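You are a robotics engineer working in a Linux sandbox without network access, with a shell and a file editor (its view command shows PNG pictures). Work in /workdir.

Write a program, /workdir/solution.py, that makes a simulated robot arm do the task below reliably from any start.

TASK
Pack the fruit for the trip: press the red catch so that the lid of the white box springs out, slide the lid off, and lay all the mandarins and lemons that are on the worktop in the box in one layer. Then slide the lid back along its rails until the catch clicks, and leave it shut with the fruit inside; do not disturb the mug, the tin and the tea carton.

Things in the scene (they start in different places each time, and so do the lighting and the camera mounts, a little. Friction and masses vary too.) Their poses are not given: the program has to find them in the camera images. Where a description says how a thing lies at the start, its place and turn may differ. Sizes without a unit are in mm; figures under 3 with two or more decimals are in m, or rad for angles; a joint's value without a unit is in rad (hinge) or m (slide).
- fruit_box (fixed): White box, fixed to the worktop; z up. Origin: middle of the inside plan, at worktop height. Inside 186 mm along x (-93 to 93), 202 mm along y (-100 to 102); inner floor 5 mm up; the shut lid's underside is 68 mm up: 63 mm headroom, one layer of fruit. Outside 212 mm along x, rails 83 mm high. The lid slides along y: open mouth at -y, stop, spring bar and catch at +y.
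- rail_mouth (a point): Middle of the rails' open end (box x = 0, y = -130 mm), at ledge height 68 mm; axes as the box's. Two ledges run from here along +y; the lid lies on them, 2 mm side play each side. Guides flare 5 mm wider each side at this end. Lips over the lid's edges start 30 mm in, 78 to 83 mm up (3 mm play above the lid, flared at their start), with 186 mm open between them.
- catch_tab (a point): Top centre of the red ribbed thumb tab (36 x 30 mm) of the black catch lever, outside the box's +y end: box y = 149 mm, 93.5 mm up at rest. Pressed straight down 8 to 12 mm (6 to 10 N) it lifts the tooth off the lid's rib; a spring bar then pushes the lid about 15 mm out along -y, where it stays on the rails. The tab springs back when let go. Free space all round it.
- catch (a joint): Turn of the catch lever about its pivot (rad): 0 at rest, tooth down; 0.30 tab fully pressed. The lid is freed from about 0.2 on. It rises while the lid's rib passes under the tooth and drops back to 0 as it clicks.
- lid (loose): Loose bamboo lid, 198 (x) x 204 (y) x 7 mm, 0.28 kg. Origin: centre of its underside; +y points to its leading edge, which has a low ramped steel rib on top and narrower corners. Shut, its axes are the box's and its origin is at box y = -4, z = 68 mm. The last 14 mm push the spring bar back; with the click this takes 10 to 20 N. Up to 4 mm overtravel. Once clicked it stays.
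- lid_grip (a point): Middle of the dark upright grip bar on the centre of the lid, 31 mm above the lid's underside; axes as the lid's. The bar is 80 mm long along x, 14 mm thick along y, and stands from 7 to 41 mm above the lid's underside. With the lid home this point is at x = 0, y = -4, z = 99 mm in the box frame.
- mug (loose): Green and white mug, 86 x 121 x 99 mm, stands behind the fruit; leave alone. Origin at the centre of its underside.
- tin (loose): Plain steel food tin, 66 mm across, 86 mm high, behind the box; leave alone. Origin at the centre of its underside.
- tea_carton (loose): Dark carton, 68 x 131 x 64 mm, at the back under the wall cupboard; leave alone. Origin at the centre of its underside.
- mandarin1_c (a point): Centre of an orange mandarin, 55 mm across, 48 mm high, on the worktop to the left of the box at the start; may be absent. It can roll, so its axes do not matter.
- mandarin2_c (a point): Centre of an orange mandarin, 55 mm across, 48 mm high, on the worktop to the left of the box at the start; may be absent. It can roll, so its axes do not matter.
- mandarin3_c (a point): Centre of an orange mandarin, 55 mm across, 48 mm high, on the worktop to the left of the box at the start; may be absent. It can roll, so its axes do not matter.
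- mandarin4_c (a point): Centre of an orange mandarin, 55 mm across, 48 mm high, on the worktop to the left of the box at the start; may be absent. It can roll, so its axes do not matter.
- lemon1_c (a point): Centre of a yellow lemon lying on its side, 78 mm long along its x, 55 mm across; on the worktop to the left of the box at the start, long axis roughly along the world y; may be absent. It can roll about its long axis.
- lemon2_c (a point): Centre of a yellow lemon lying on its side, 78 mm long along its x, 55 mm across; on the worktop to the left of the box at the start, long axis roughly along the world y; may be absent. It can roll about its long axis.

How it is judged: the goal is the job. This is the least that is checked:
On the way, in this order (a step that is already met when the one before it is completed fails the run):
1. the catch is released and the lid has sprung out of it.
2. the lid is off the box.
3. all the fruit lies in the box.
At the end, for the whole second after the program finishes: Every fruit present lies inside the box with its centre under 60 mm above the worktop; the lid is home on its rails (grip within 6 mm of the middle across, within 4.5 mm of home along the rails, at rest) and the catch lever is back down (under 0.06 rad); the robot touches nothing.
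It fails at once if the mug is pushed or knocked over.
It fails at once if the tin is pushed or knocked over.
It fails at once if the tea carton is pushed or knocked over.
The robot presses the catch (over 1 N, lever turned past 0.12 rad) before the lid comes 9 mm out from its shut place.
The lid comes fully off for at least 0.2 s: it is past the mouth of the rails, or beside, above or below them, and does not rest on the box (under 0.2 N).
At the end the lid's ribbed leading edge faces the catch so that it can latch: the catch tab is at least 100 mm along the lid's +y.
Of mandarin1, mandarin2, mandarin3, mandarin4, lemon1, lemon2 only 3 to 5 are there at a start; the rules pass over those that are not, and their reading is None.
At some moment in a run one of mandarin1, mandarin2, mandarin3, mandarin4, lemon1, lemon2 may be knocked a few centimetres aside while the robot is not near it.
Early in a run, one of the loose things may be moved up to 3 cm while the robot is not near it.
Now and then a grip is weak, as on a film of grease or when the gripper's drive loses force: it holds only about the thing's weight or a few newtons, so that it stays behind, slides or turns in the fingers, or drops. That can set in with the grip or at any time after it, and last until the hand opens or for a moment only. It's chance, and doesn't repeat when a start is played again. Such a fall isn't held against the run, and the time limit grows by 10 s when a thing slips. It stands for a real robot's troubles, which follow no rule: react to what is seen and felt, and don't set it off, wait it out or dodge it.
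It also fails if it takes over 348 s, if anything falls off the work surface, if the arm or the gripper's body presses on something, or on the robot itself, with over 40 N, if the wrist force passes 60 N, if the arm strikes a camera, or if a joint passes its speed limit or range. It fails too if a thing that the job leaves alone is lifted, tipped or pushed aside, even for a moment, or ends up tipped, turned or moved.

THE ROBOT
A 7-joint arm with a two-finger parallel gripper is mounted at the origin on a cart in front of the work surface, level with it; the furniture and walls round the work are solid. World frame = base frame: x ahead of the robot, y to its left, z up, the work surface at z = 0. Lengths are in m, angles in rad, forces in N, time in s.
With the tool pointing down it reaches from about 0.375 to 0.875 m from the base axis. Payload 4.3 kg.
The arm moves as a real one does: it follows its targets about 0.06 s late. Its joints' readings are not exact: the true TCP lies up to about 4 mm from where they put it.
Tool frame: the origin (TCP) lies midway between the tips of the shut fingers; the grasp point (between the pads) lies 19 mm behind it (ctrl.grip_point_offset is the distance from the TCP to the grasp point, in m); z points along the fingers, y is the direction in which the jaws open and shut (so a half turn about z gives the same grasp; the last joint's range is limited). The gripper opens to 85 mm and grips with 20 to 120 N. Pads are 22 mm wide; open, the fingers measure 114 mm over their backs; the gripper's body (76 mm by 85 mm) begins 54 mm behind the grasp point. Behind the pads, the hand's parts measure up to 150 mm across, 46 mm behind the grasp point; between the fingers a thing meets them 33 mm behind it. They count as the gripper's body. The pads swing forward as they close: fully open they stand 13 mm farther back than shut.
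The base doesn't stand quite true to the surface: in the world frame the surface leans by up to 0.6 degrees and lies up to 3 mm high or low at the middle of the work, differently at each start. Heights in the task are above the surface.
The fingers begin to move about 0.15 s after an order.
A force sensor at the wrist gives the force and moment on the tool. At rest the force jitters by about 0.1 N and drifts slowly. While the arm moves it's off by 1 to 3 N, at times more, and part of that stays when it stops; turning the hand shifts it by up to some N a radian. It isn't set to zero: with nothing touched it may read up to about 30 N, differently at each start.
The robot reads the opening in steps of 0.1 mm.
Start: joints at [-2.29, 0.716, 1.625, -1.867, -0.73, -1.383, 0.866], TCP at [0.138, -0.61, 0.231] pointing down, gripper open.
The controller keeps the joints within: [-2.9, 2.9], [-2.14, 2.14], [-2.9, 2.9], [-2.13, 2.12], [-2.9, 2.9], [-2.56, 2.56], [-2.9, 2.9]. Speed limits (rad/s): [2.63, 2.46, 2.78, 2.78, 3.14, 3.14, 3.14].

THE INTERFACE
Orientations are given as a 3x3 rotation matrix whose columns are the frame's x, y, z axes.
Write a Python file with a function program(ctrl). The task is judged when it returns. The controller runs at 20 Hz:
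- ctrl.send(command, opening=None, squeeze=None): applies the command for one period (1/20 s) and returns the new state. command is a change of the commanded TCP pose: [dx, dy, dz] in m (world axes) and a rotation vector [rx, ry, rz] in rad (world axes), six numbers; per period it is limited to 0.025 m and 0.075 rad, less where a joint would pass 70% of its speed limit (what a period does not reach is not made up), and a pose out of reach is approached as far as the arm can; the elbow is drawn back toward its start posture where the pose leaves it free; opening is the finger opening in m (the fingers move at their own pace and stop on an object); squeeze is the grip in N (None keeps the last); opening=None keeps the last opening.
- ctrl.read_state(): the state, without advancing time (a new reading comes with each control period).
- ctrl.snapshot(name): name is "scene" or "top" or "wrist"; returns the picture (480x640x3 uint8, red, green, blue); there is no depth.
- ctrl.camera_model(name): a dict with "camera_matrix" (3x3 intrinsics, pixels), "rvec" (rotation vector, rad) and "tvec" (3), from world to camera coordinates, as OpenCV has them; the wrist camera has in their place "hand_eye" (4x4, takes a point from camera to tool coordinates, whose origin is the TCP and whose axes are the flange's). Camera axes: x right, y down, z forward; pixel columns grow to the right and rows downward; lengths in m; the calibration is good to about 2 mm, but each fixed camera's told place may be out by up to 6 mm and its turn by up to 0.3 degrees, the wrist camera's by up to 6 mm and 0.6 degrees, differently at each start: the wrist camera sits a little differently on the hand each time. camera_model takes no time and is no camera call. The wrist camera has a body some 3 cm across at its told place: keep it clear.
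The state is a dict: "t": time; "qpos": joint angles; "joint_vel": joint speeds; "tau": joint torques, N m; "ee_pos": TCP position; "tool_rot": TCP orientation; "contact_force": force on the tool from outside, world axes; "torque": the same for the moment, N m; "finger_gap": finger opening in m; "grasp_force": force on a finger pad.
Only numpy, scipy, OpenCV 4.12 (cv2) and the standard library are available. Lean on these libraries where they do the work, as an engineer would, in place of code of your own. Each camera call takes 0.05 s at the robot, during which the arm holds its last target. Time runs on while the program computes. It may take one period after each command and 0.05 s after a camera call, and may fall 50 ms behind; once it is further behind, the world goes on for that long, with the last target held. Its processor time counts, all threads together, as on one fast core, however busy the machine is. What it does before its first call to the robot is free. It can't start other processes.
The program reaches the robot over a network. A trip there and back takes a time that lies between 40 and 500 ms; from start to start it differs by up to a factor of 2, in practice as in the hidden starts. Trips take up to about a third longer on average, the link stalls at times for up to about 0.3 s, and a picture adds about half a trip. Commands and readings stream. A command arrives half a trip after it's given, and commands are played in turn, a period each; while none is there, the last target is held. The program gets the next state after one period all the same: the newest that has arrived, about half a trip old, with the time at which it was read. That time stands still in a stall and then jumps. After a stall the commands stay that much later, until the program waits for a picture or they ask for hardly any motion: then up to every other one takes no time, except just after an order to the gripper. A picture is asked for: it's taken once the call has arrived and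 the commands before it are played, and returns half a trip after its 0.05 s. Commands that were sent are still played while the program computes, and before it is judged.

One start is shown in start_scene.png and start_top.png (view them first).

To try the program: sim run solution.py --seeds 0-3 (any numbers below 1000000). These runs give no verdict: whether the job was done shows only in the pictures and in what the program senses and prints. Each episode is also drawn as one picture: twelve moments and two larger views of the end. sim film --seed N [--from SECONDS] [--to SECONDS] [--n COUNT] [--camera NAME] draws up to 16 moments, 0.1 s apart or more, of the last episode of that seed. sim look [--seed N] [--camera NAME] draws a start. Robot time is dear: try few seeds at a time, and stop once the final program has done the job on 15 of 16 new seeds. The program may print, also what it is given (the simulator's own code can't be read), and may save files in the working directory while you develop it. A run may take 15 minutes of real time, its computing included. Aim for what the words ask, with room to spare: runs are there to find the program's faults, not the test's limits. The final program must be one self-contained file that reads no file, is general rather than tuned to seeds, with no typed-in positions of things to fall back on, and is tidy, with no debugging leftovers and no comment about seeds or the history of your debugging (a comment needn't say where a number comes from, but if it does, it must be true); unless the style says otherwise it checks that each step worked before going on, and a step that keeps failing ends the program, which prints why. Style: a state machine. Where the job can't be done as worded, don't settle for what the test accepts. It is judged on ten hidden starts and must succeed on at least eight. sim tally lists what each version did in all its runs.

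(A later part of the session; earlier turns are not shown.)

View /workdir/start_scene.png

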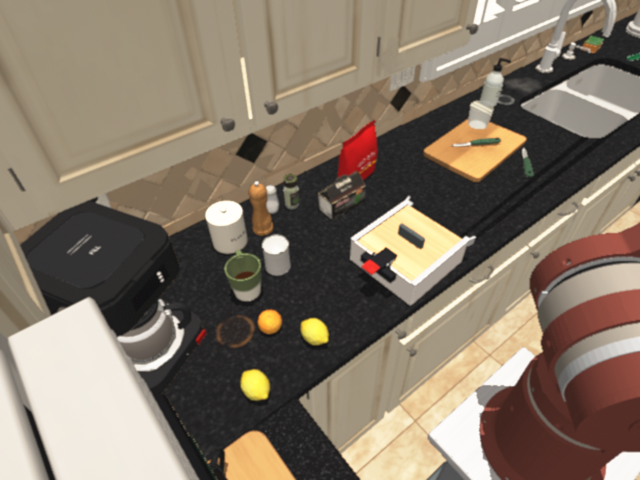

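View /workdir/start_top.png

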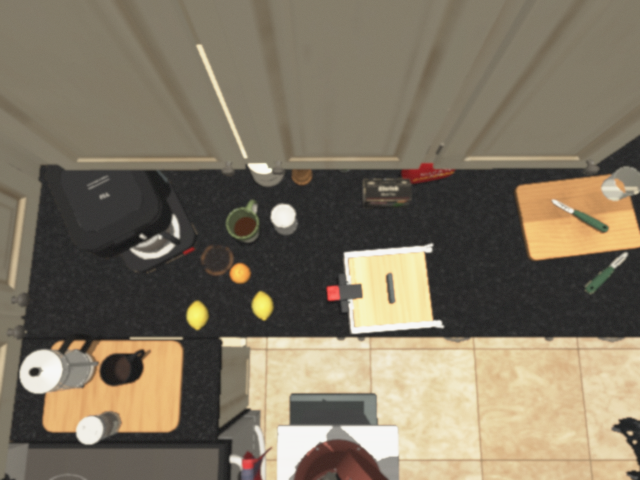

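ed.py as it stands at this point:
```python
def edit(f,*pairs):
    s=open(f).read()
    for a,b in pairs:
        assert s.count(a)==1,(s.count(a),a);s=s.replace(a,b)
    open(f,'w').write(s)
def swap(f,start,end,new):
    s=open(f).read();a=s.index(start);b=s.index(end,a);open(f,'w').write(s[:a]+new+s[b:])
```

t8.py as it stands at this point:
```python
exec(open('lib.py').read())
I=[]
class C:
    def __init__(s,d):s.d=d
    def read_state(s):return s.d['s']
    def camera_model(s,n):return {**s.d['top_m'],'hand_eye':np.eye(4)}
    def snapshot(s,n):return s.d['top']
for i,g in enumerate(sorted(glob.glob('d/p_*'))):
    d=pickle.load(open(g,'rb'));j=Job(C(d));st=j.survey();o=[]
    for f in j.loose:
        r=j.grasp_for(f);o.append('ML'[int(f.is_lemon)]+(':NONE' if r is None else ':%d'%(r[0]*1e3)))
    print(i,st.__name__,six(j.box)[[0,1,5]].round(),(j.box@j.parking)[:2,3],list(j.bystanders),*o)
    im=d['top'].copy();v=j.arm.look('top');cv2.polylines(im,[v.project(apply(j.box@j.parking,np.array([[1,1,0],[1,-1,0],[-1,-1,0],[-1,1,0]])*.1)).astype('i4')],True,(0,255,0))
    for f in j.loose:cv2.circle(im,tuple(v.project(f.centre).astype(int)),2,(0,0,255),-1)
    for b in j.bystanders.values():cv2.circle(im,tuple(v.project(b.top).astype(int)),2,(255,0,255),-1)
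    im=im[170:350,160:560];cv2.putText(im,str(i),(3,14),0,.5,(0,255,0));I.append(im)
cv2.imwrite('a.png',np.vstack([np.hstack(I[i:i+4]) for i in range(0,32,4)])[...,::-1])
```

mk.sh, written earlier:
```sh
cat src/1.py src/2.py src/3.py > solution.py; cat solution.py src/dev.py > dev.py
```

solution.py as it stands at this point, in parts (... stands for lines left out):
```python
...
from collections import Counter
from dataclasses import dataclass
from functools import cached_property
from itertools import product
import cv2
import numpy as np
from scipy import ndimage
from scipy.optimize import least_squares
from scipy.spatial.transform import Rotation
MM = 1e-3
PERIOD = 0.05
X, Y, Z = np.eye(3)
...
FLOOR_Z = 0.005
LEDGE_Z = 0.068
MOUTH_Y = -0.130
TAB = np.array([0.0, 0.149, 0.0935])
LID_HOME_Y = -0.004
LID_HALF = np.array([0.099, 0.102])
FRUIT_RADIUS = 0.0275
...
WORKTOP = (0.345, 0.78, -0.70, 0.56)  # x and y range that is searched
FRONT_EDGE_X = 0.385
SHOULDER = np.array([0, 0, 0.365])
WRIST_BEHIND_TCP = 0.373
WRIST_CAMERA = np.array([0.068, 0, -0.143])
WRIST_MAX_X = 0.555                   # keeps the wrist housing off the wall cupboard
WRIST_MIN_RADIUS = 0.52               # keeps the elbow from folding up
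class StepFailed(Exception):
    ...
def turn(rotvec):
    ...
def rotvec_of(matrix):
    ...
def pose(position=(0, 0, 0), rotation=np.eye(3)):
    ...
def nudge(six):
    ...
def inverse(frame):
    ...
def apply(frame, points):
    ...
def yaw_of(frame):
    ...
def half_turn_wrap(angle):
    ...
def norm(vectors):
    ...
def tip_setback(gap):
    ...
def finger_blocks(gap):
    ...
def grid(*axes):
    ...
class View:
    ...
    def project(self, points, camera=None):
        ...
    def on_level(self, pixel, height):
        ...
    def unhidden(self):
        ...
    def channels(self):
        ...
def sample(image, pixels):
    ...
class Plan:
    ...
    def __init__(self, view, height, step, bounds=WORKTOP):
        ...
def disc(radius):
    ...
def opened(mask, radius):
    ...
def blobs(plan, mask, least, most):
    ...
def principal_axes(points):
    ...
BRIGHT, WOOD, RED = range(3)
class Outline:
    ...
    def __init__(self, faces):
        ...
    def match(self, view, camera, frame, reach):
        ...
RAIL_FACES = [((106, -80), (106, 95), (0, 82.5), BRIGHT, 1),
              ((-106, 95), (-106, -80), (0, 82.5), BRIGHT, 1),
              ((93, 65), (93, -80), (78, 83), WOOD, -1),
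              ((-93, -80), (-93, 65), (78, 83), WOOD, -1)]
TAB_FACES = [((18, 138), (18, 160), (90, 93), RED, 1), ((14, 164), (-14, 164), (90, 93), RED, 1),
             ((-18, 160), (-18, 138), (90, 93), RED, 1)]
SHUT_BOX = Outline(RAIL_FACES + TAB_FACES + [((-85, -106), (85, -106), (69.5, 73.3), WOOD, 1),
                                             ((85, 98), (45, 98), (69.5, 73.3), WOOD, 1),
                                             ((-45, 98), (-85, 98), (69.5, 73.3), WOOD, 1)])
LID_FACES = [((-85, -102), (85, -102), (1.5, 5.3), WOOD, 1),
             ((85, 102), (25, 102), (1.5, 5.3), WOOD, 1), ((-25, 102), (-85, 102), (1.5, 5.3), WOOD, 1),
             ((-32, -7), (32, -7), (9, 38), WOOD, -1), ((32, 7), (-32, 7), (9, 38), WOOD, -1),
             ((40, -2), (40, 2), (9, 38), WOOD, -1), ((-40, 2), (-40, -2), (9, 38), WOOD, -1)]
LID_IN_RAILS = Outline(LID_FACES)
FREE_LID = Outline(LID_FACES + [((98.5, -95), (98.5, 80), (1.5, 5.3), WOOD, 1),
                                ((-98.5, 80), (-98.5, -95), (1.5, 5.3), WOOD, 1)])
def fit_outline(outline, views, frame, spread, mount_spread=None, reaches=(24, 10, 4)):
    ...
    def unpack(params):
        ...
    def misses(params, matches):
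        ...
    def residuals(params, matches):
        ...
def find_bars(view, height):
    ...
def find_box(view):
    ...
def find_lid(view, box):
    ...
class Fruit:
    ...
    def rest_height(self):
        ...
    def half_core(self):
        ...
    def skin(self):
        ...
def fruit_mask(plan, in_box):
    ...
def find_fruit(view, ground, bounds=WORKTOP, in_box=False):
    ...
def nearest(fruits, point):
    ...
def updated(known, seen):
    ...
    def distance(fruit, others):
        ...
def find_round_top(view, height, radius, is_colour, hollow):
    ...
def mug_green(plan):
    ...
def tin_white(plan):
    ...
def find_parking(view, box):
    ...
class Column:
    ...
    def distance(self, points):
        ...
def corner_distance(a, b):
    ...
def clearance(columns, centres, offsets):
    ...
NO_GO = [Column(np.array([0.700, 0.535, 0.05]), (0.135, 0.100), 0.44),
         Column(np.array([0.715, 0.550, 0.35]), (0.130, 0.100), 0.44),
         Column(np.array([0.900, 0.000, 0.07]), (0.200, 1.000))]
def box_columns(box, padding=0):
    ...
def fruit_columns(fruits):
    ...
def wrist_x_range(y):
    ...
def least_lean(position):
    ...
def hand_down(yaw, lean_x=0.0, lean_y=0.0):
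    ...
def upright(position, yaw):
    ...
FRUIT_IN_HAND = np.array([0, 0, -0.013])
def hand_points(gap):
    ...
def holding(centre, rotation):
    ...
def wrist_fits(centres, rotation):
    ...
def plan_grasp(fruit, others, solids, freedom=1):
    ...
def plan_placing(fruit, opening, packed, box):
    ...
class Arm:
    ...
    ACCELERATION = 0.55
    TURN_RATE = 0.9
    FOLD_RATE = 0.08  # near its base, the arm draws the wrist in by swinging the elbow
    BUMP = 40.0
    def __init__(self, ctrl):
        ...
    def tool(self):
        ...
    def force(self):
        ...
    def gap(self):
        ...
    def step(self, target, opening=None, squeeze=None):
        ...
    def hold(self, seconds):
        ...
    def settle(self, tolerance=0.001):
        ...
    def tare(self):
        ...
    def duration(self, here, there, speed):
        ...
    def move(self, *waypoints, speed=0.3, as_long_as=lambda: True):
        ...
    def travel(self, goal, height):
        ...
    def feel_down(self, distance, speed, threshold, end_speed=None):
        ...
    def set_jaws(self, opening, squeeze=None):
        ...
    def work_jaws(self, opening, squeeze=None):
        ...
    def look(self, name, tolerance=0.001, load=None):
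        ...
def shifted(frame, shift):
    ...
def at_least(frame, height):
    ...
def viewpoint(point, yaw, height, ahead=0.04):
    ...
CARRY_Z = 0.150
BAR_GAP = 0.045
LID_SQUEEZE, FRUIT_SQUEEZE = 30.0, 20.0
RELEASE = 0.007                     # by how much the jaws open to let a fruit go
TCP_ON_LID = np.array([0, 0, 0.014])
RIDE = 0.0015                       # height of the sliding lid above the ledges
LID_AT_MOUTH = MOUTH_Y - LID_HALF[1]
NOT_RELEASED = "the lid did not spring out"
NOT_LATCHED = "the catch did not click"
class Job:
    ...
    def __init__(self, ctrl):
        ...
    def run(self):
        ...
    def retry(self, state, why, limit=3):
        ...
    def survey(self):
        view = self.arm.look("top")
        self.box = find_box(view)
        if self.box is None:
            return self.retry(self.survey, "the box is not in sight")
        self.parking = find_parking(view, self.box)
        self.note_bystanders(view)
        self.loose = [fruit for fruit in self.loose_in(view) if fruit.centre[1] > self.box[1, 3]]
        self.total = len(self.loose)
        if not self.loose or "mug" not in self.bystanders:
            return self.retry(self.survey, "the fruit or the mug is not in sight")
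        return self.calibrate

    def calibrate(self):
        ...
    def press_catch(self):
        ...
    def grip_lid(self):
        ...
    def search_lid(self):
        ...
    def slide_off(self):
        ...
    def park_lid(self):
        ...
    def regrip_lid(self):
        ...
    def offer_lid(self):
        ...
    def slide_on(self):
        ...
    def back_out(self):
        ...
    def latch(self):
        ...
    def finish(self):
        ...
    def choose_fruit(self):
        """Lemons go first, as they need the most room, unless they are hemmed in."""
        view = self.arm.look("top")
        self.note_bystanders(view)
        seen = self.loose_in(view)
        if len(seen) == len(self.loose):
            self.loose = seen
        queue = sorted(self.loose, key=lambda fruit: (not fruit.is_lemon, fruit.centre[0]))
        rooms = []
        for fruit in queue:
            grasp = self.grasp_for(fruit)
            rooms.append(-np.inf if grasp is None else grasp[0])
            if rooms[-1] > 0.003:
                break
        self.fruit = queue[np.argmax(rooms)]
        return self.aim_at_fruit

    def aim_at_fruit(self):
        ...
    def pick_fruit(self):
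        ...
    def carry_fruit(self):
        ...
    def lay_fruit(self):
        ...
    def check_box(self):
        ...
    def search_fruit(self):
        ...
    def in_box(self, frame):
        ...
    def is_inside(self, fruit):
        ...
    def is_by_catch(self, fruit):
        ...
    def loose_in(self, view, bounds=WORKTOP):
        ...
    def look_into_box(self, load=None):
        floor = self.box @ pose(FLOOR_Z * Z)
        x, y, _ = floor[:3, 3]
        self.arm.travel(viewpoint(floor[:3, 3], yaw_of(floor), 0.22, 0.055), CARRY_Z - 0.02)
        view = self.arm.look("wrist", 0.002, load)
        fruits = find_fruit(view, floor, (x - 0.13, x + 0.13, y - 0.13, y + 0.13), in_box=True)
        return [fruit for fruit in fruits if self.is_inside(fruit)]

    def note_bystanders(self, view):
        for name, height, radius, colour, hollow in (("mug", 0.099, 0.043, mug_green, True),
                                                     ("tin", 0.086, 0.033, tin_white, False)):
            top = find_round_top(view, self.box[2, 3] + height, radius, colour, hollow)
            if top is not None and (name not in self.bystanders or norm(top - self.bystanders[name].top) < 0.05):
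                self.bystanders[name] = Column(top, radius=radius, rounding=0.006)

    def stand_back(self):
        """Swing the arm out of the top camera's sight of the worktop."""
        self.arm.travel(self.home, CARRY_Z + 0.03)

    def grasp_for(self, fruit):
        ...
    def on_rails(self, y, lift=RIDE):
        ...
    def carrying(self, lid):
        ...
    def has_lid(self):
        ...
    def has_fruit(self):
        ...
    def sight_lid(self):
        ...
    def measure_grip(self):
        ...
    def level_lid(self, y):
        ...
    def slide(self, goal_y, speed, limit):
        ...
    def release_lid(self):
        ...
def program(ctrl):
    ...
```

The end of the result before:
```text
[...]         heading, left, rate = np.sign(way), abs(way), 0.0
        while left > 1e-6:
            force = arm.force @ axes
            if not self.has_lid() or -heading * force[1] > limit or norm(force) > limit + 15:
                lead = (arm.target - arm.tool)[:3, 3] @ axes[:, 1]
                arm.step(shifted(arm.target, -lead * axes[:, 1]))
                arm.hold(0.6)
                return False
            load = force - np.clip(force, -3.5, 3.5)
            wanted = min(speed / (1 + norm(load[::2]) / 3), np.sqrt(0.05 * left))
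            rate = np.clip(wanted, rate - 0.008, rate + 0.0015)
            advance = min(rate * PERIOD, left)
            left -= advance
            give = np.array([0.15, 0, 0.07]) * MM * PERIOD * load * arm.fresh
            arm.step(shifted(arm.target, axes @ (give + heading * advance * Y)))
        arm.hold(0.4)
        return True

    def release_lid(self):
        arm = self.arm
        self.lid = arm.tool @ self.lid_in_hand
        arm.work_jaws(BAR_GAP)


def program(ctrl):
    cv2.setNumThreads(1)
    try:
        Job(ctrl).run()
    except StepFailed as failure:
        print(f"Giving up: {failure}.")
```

```bash
cd /workdir; python3 - <<'E'
from ed import *
edit('src/3.py',("""        view = self.arm.look("top")
        self.note_bystanders(view)
        seen = self.loose_in(view)
        if len(seen) == len(self.loose):
            self.loose = seen
""","""        self.take_stock(self.arm.look("top"))
"""),("""        self.note_bystanders(view)
        self.loose = [fruit for fruit in self.loose_in(view) if fruit.centre[1] > self.box[1, 3]]
        self.total = len(self.loose)
""","        self.take_stock(view)\n"),
("    def note_bystanders(self, view):\n",'    def take_stock(self, view):\n        """Update the mug, the tin and the fruit left of the box, unless the arm hides them."""\n'),
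("radius=radius, rounding=0.006)\n","""radius=radius, rounding=0.006)
        seen = [fruit for fruit in self.loose_in(view) if fruit.centre[1] > self.box[1, 3]]
        if len(seen) >= len(self.loose):
            self.loose = seen
            self.total = max(self.total, len(seen) + len(self.packed))
"""))
E
sh mk.sh; python3 t8.py | awk '{print $2}' | uniq -c; time sim run solution.py --seeds 100-107 > f1.txt; grep -v -E '^ +[0-9.]+ s  [a-z_]+$|printed' f1.txt
```

```text
     32 calibrate
seed 100: ran (190.54 s, 1.94 s of it while the program computed)
  peaks (forces smoothed over 0.04 s; joint_speed as a share of its limit): {'wrist_N': 25.1, 'joint_speed': 0.44}
              the grip on a fruit does not hold
    Done: 4 of 4 are in the box and the lid is latched.
seed 101: ran (219.64 s, 2.12 s of it while the program computed)
  peaks (forces smoothed over 0.04 s; joint_speed as a share of its limit): {'wrist_N': 25.02, 'joint_speed': 0.47}
              the grip on a fruit does not hold
    Done: 5 of 5 are in the box and the lid is latched.
seed 102: ran (166.46 s, 1.61 s of it while the program computed)
  peaks (forces smoothed over 0.04 s; joint_speed as a share of its limit): {'wrist_N': 26.04, 'joint_speed': 0.51}
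              the grip on a fruit does not hold
    Done: 3 of 3 are in the box and the lid is latched.
seed 103: ran (164.56 s, 1.34 s of it while the program computed)
  peaks (forces smoothed over 0.04 s; joint_speed as a share of its limit): {'wrist_N': 25.58, 'joint_speed': 0.6}
              the grip on the lid does not hold
    Done: 3 of 3 are in the box and the lid is latched.
seed 104: ran (187.18 s, 1.71 s of it while the program computed)
  peaks (forces smoothed over 0.04 s; joint_speed as a share of its limit): {'wrist_N': 25.19, 'joint_speed': 0.42}
              the grip on a fruit does not hold
    Done: 4 of 4 are in the box and the lid is latched.
seed 105: ran (168.47 s, 1.97 s of it while the program computed)
  peaks (forces smoothed over 0.04 s; joint_speed as a share of its limit): {'wrist_N': 25.25, 'joint_speed': 0.4}
    Done: 4 of 4 are in the box and the lid is latched.
seed 106: ran (165.67 s, 1.32 s of it while the program computed)
  peaks (forces smoothed over 0.04 s; joint_speed as a share of its limit): {'wrist_N': 25.46, 'joint_speed': 0.65}
              a fruit has moved
              a fruit has moved
    Done: 3 of 3 are in the box and the lid is latched.
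seed 107: ran (154.87 s, 1.36 s of it while the program computed)
  peaks (forces smoothed over 0.04 s; joint_speed as a share of its limit): {'wrist_N': 24.74, 'joint_speed': 0.37}
    Done: 3 of 3 are in the box and the lid is latched.
seed 100 drawn, picture: /workdir/pics/film_60_100.png
seed 101 drawn, picture: /workdir/pics/film_60_101.png
seed 102 drawn, picture: /workdir/pics/film_60_102.png
seed 103 drawn, picture: /workdir/pics/film_60_103.png
seed 104 drawn, picture: /workdir/pics/film_60_104.png
seed 105 drawn, picture: /workdir/pics/film_60_105.png
seed 106 drawn, picture: /workdir/pics/film_60_106.png
seed 107 drawn, picture: /workdir/pics/film_60_107.png
8 run

real	15m41.369s
user	0m0.062s
sys	0m0.022s
```

```bash
cd /workdir; sim run solution.py --seeds 108-115 > f2.txt; grep -v -E '^ +[0-9.]+ s  [a-z_]+$|printed' f2.txt
```

```text
seed 108: ran (215.87 s, 2.23 s of it while the program computed)
  peaks (forces smoothed over 0.04 s; joint_speed as a share of its limit): {'wrist_N': 25.64, 'joint_speed': 0.52}
              a fruit has moved
              the lid is not where it was
    Done: 5 of 5 are in the box and the lid is latched.
seed 109: ran (215.37 s, 1.86 s of it while the program computed)
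  peaks (forces smoothed over 0.04 s; joint_speed as a share of its limit): {'wrist_N': 25.43, 'joint_speed': 0.46}
    Done: 5 of 5 are in the box and the lid is latched.
seed 110: ran (178.42 s, 1.36 s of it while the program computed)
  peaks (forces smoothed over 0.04 s; joint_speed as a share of its limit): {'wrist_N': 24.48, 'joint_speed': 0.44}
    Done: 4 of 4 are in the box and the lid is latched.
seed 111: ran (187.53 s, 1.68 s of it while the program computed)
  peaks (forces smoothed over 0.04 s; joint_speed as a share of its limit): {'wrist_N': 27.86, 'joint_speed': 0.51}
              a fruit has moved
    Done: 4 of 4 are in the box and the lid is latched.
seed 112: ran (175.37 s, 1.35 s of it while the program computed)
  peaks (forces smoothed over 0.04 s; joint_speed as a share of its limit): {'wrist_N': 25.08, 'joint_speed': 0.4}
              the lid slipped in the fingers
    Done: 3 of 3 are in the box and the lid is latched.
seed 113: ran (163.83 s, 1.43 s of it while the program computed)
  peaks (forces smoothed over 0.04 s; joint_speed as a share of its limit): {'wrist_N': 26.46, 'joint_speed': 0.41}
    Done: 3 of 3 are in the box and the lid is latched.
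seed 114: ran (161.57 s, 1.38 s of it while the program computed)
  peaks (forces smoothed over 0.04 s; joint_speed as a share of its limit): {'wrist_N': 25.75, 'joint_speed': 0.48}
              the grip on the lid does not hold
    Done: 3 of 3 are in the box and the lid is latched.
seed 115: ran (202.47 s, 1.61 s of it while the program computed)
  peaks (forces smoothed over 0.04 s; joint_speed as a share of its limit): {'wrist_N': 28.01, 'joint_speed': 0.4}
    Done: 5 of 5 are in the box and the lid is latched.
seed 108 drawn, picture: /workdir/pics/film_68_108.png
seed 109 drawn, picture: /workdir/pics/film_68_109.png
seed 110 drawn, picture: /workdir/pics/film_68_110.png
seed 111 drawn, picture: /workdir/pics/film_68_111.png
seed 112 drawn, picture: /workdir/pics/film_68_112.png
seed 113 drawn, picture: /workdir/pics/film_68_113.png
seed 114 drawn, picture: /workdir/pics/film_68_114.png
seed 115 drawn, picture: /workdir/pics/film_68_115.png
8 run
```

```bash
cd /workdir; python3 - <<'E'
import cv2,glob,numpy as np
I=[]
for s in range(100,116):
    f=cv2.imread(glob.glob('pics/film_*_%d.png'%s)[0])
    c=lambda i:cv2.resize(i[65:200,70:250],(240,180),interpolation=cv2.INTER_CUBIC)
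    t=np.hstack([c(f[:225,:300]),c(f[450:675,900:]),cv2.resize(f[675:,:600],(240,180),interpolation=cv2.INTER_AREA),cv2.resize(f[800:1025,740:1040],(240,180),interpolation=cv2.INTER_AREA)])
    cv2.putText(t,str(s),(3,16),0,.6,(0,255,0));I.append(t)
cv2.imwrite('a.png',np.vstack([np.hstack(I[i:i+2]) for i in range(0,16,2)]))
E
sed -n '/^seed 108: ran/,/^seed 109/p' f2.txt | tail -16; sim tally | tail -15; grep -n -i -E 'seed|debug|DBG|pickle|open\(' solution.py; wc -l solution.py
```

View /workdir/a.png

```text
              a fruit has moved
     147.7 s  aim_at_fruit
     149.0 s  pick_fruit
     154.4 s  carry_fruit
     161.8 s  lay_fruit
     169.0 s  check_box
     173.8 s  grip_lid
              the lid is not where it was
     177.7 s  search_lid
     181.7 s  grip_lid
     192.1 s  offer_lid
     195.8 s  slide_on
     204.6 s  latch
     214.4 s  finish
    Done: 5 of 5 are in the box and the lid is latched.
seed 109: ran (215.37 s, 1.86 s of it while the program computed)
version 1, probe.py: 8 runs, on seeds 0-7; peak wrist force 0 N, highest fall 0 mm, largest shift of a thing to be left alone 0 mm
version 2, probe2.py: 1 runs, on seeds 3; peak wrist force 60 N, highest fall 0 mm, largest shift of a thing to be left alone 0 mm
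version 3, probe2.py: 1 runs, on seeds 3; peak wrist force 63 N, highest fall 0 mm, largest shift of a thing to be left alone 0 mm
version 4, dev.py: 1 runs, on seeds 3; peak wrist force 38 N, highest fall 0 mm, largest shift of a thing to be left alone 0 mm
version 5, dev.py: 2 runs, on seeds 0,4; peak wrist force 68 N, highest fall 1 mm, largest shift of a thing to be left alone 0 mm
version 6, dev.py: 3 runs, on seeds 4,6,10; peak wrist force 16 N, highest fall 0 mm, largest shift of a thing to be left alone 0 mm
version 7, dev.py: 4 runs, on seeds 4,6,10-11; peak wrist force 48 N, highest fall 1 mm, largest shift of a thing to be left alone 0 mm
version 8, inj.py: 4 runs, on seeds 3,5,10-11; peak wrist force 27 N, highest fall 856 mm, largest shift of a thing to be left alone 0 mm
version 9, probe.py: 24 runs, on seeds 20-43; peak wrist force 0 N, highest fall 0 mm, largest shift of a thing to be left alone 0 mm
version 10, dev.py: 4 runs, on seeds 20-21,27,34; peak wrist force 26 N, highest fall 1 mm, largest shift of a thing to be left alone 0 mm
version 11, solution.py as it stands: 16 runs, on seeds 100-115; peak wrist force 28 N, highest fall 1 mm, largest shift of a thing to be left alone 0 mm
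1200 solution.py
```

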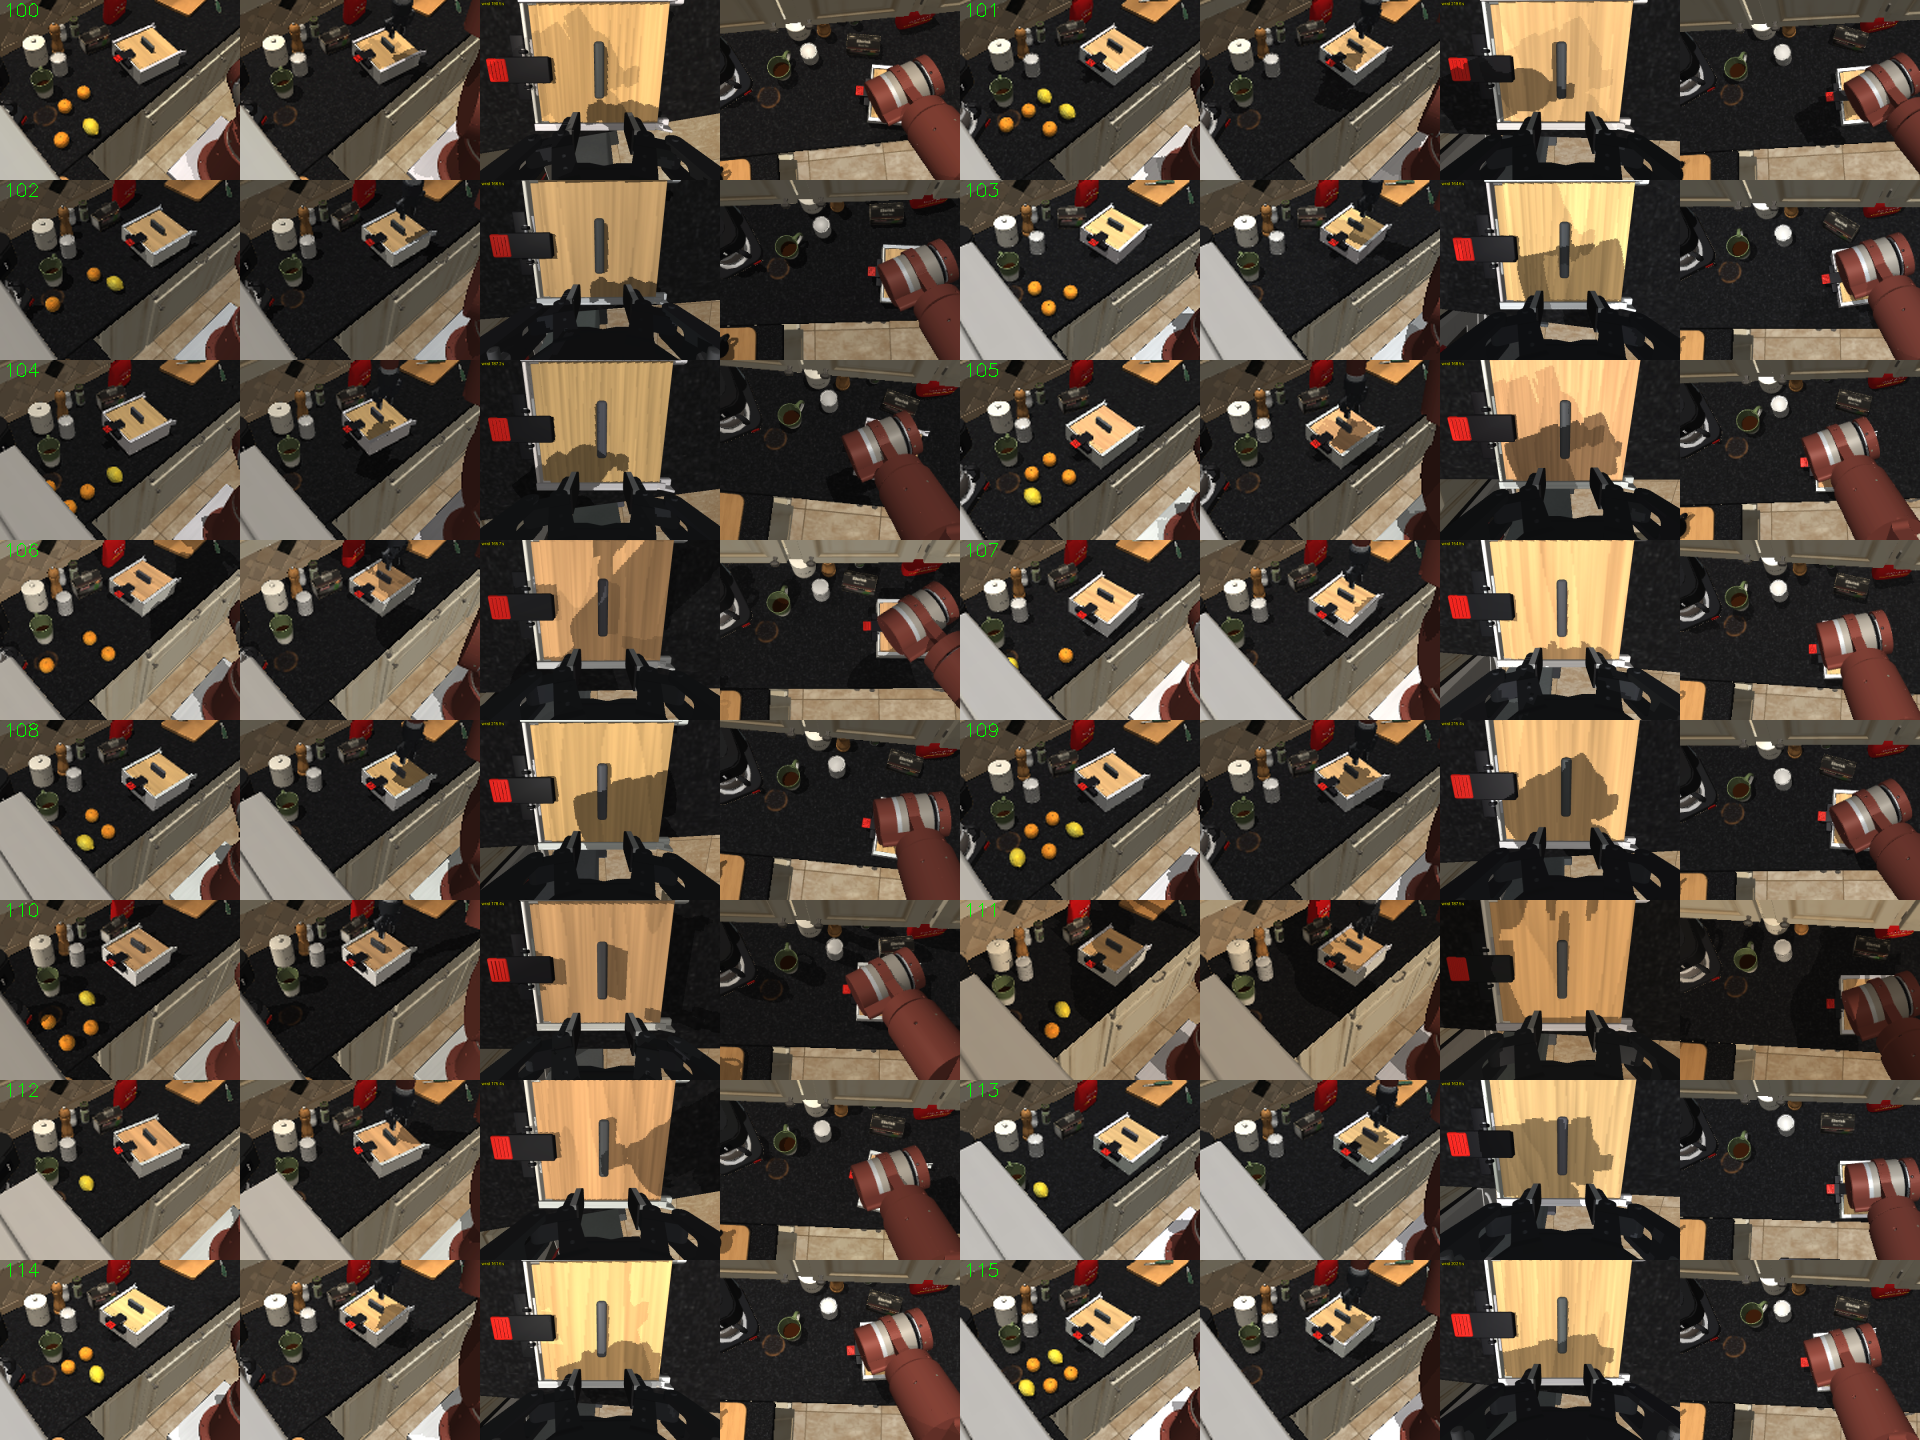

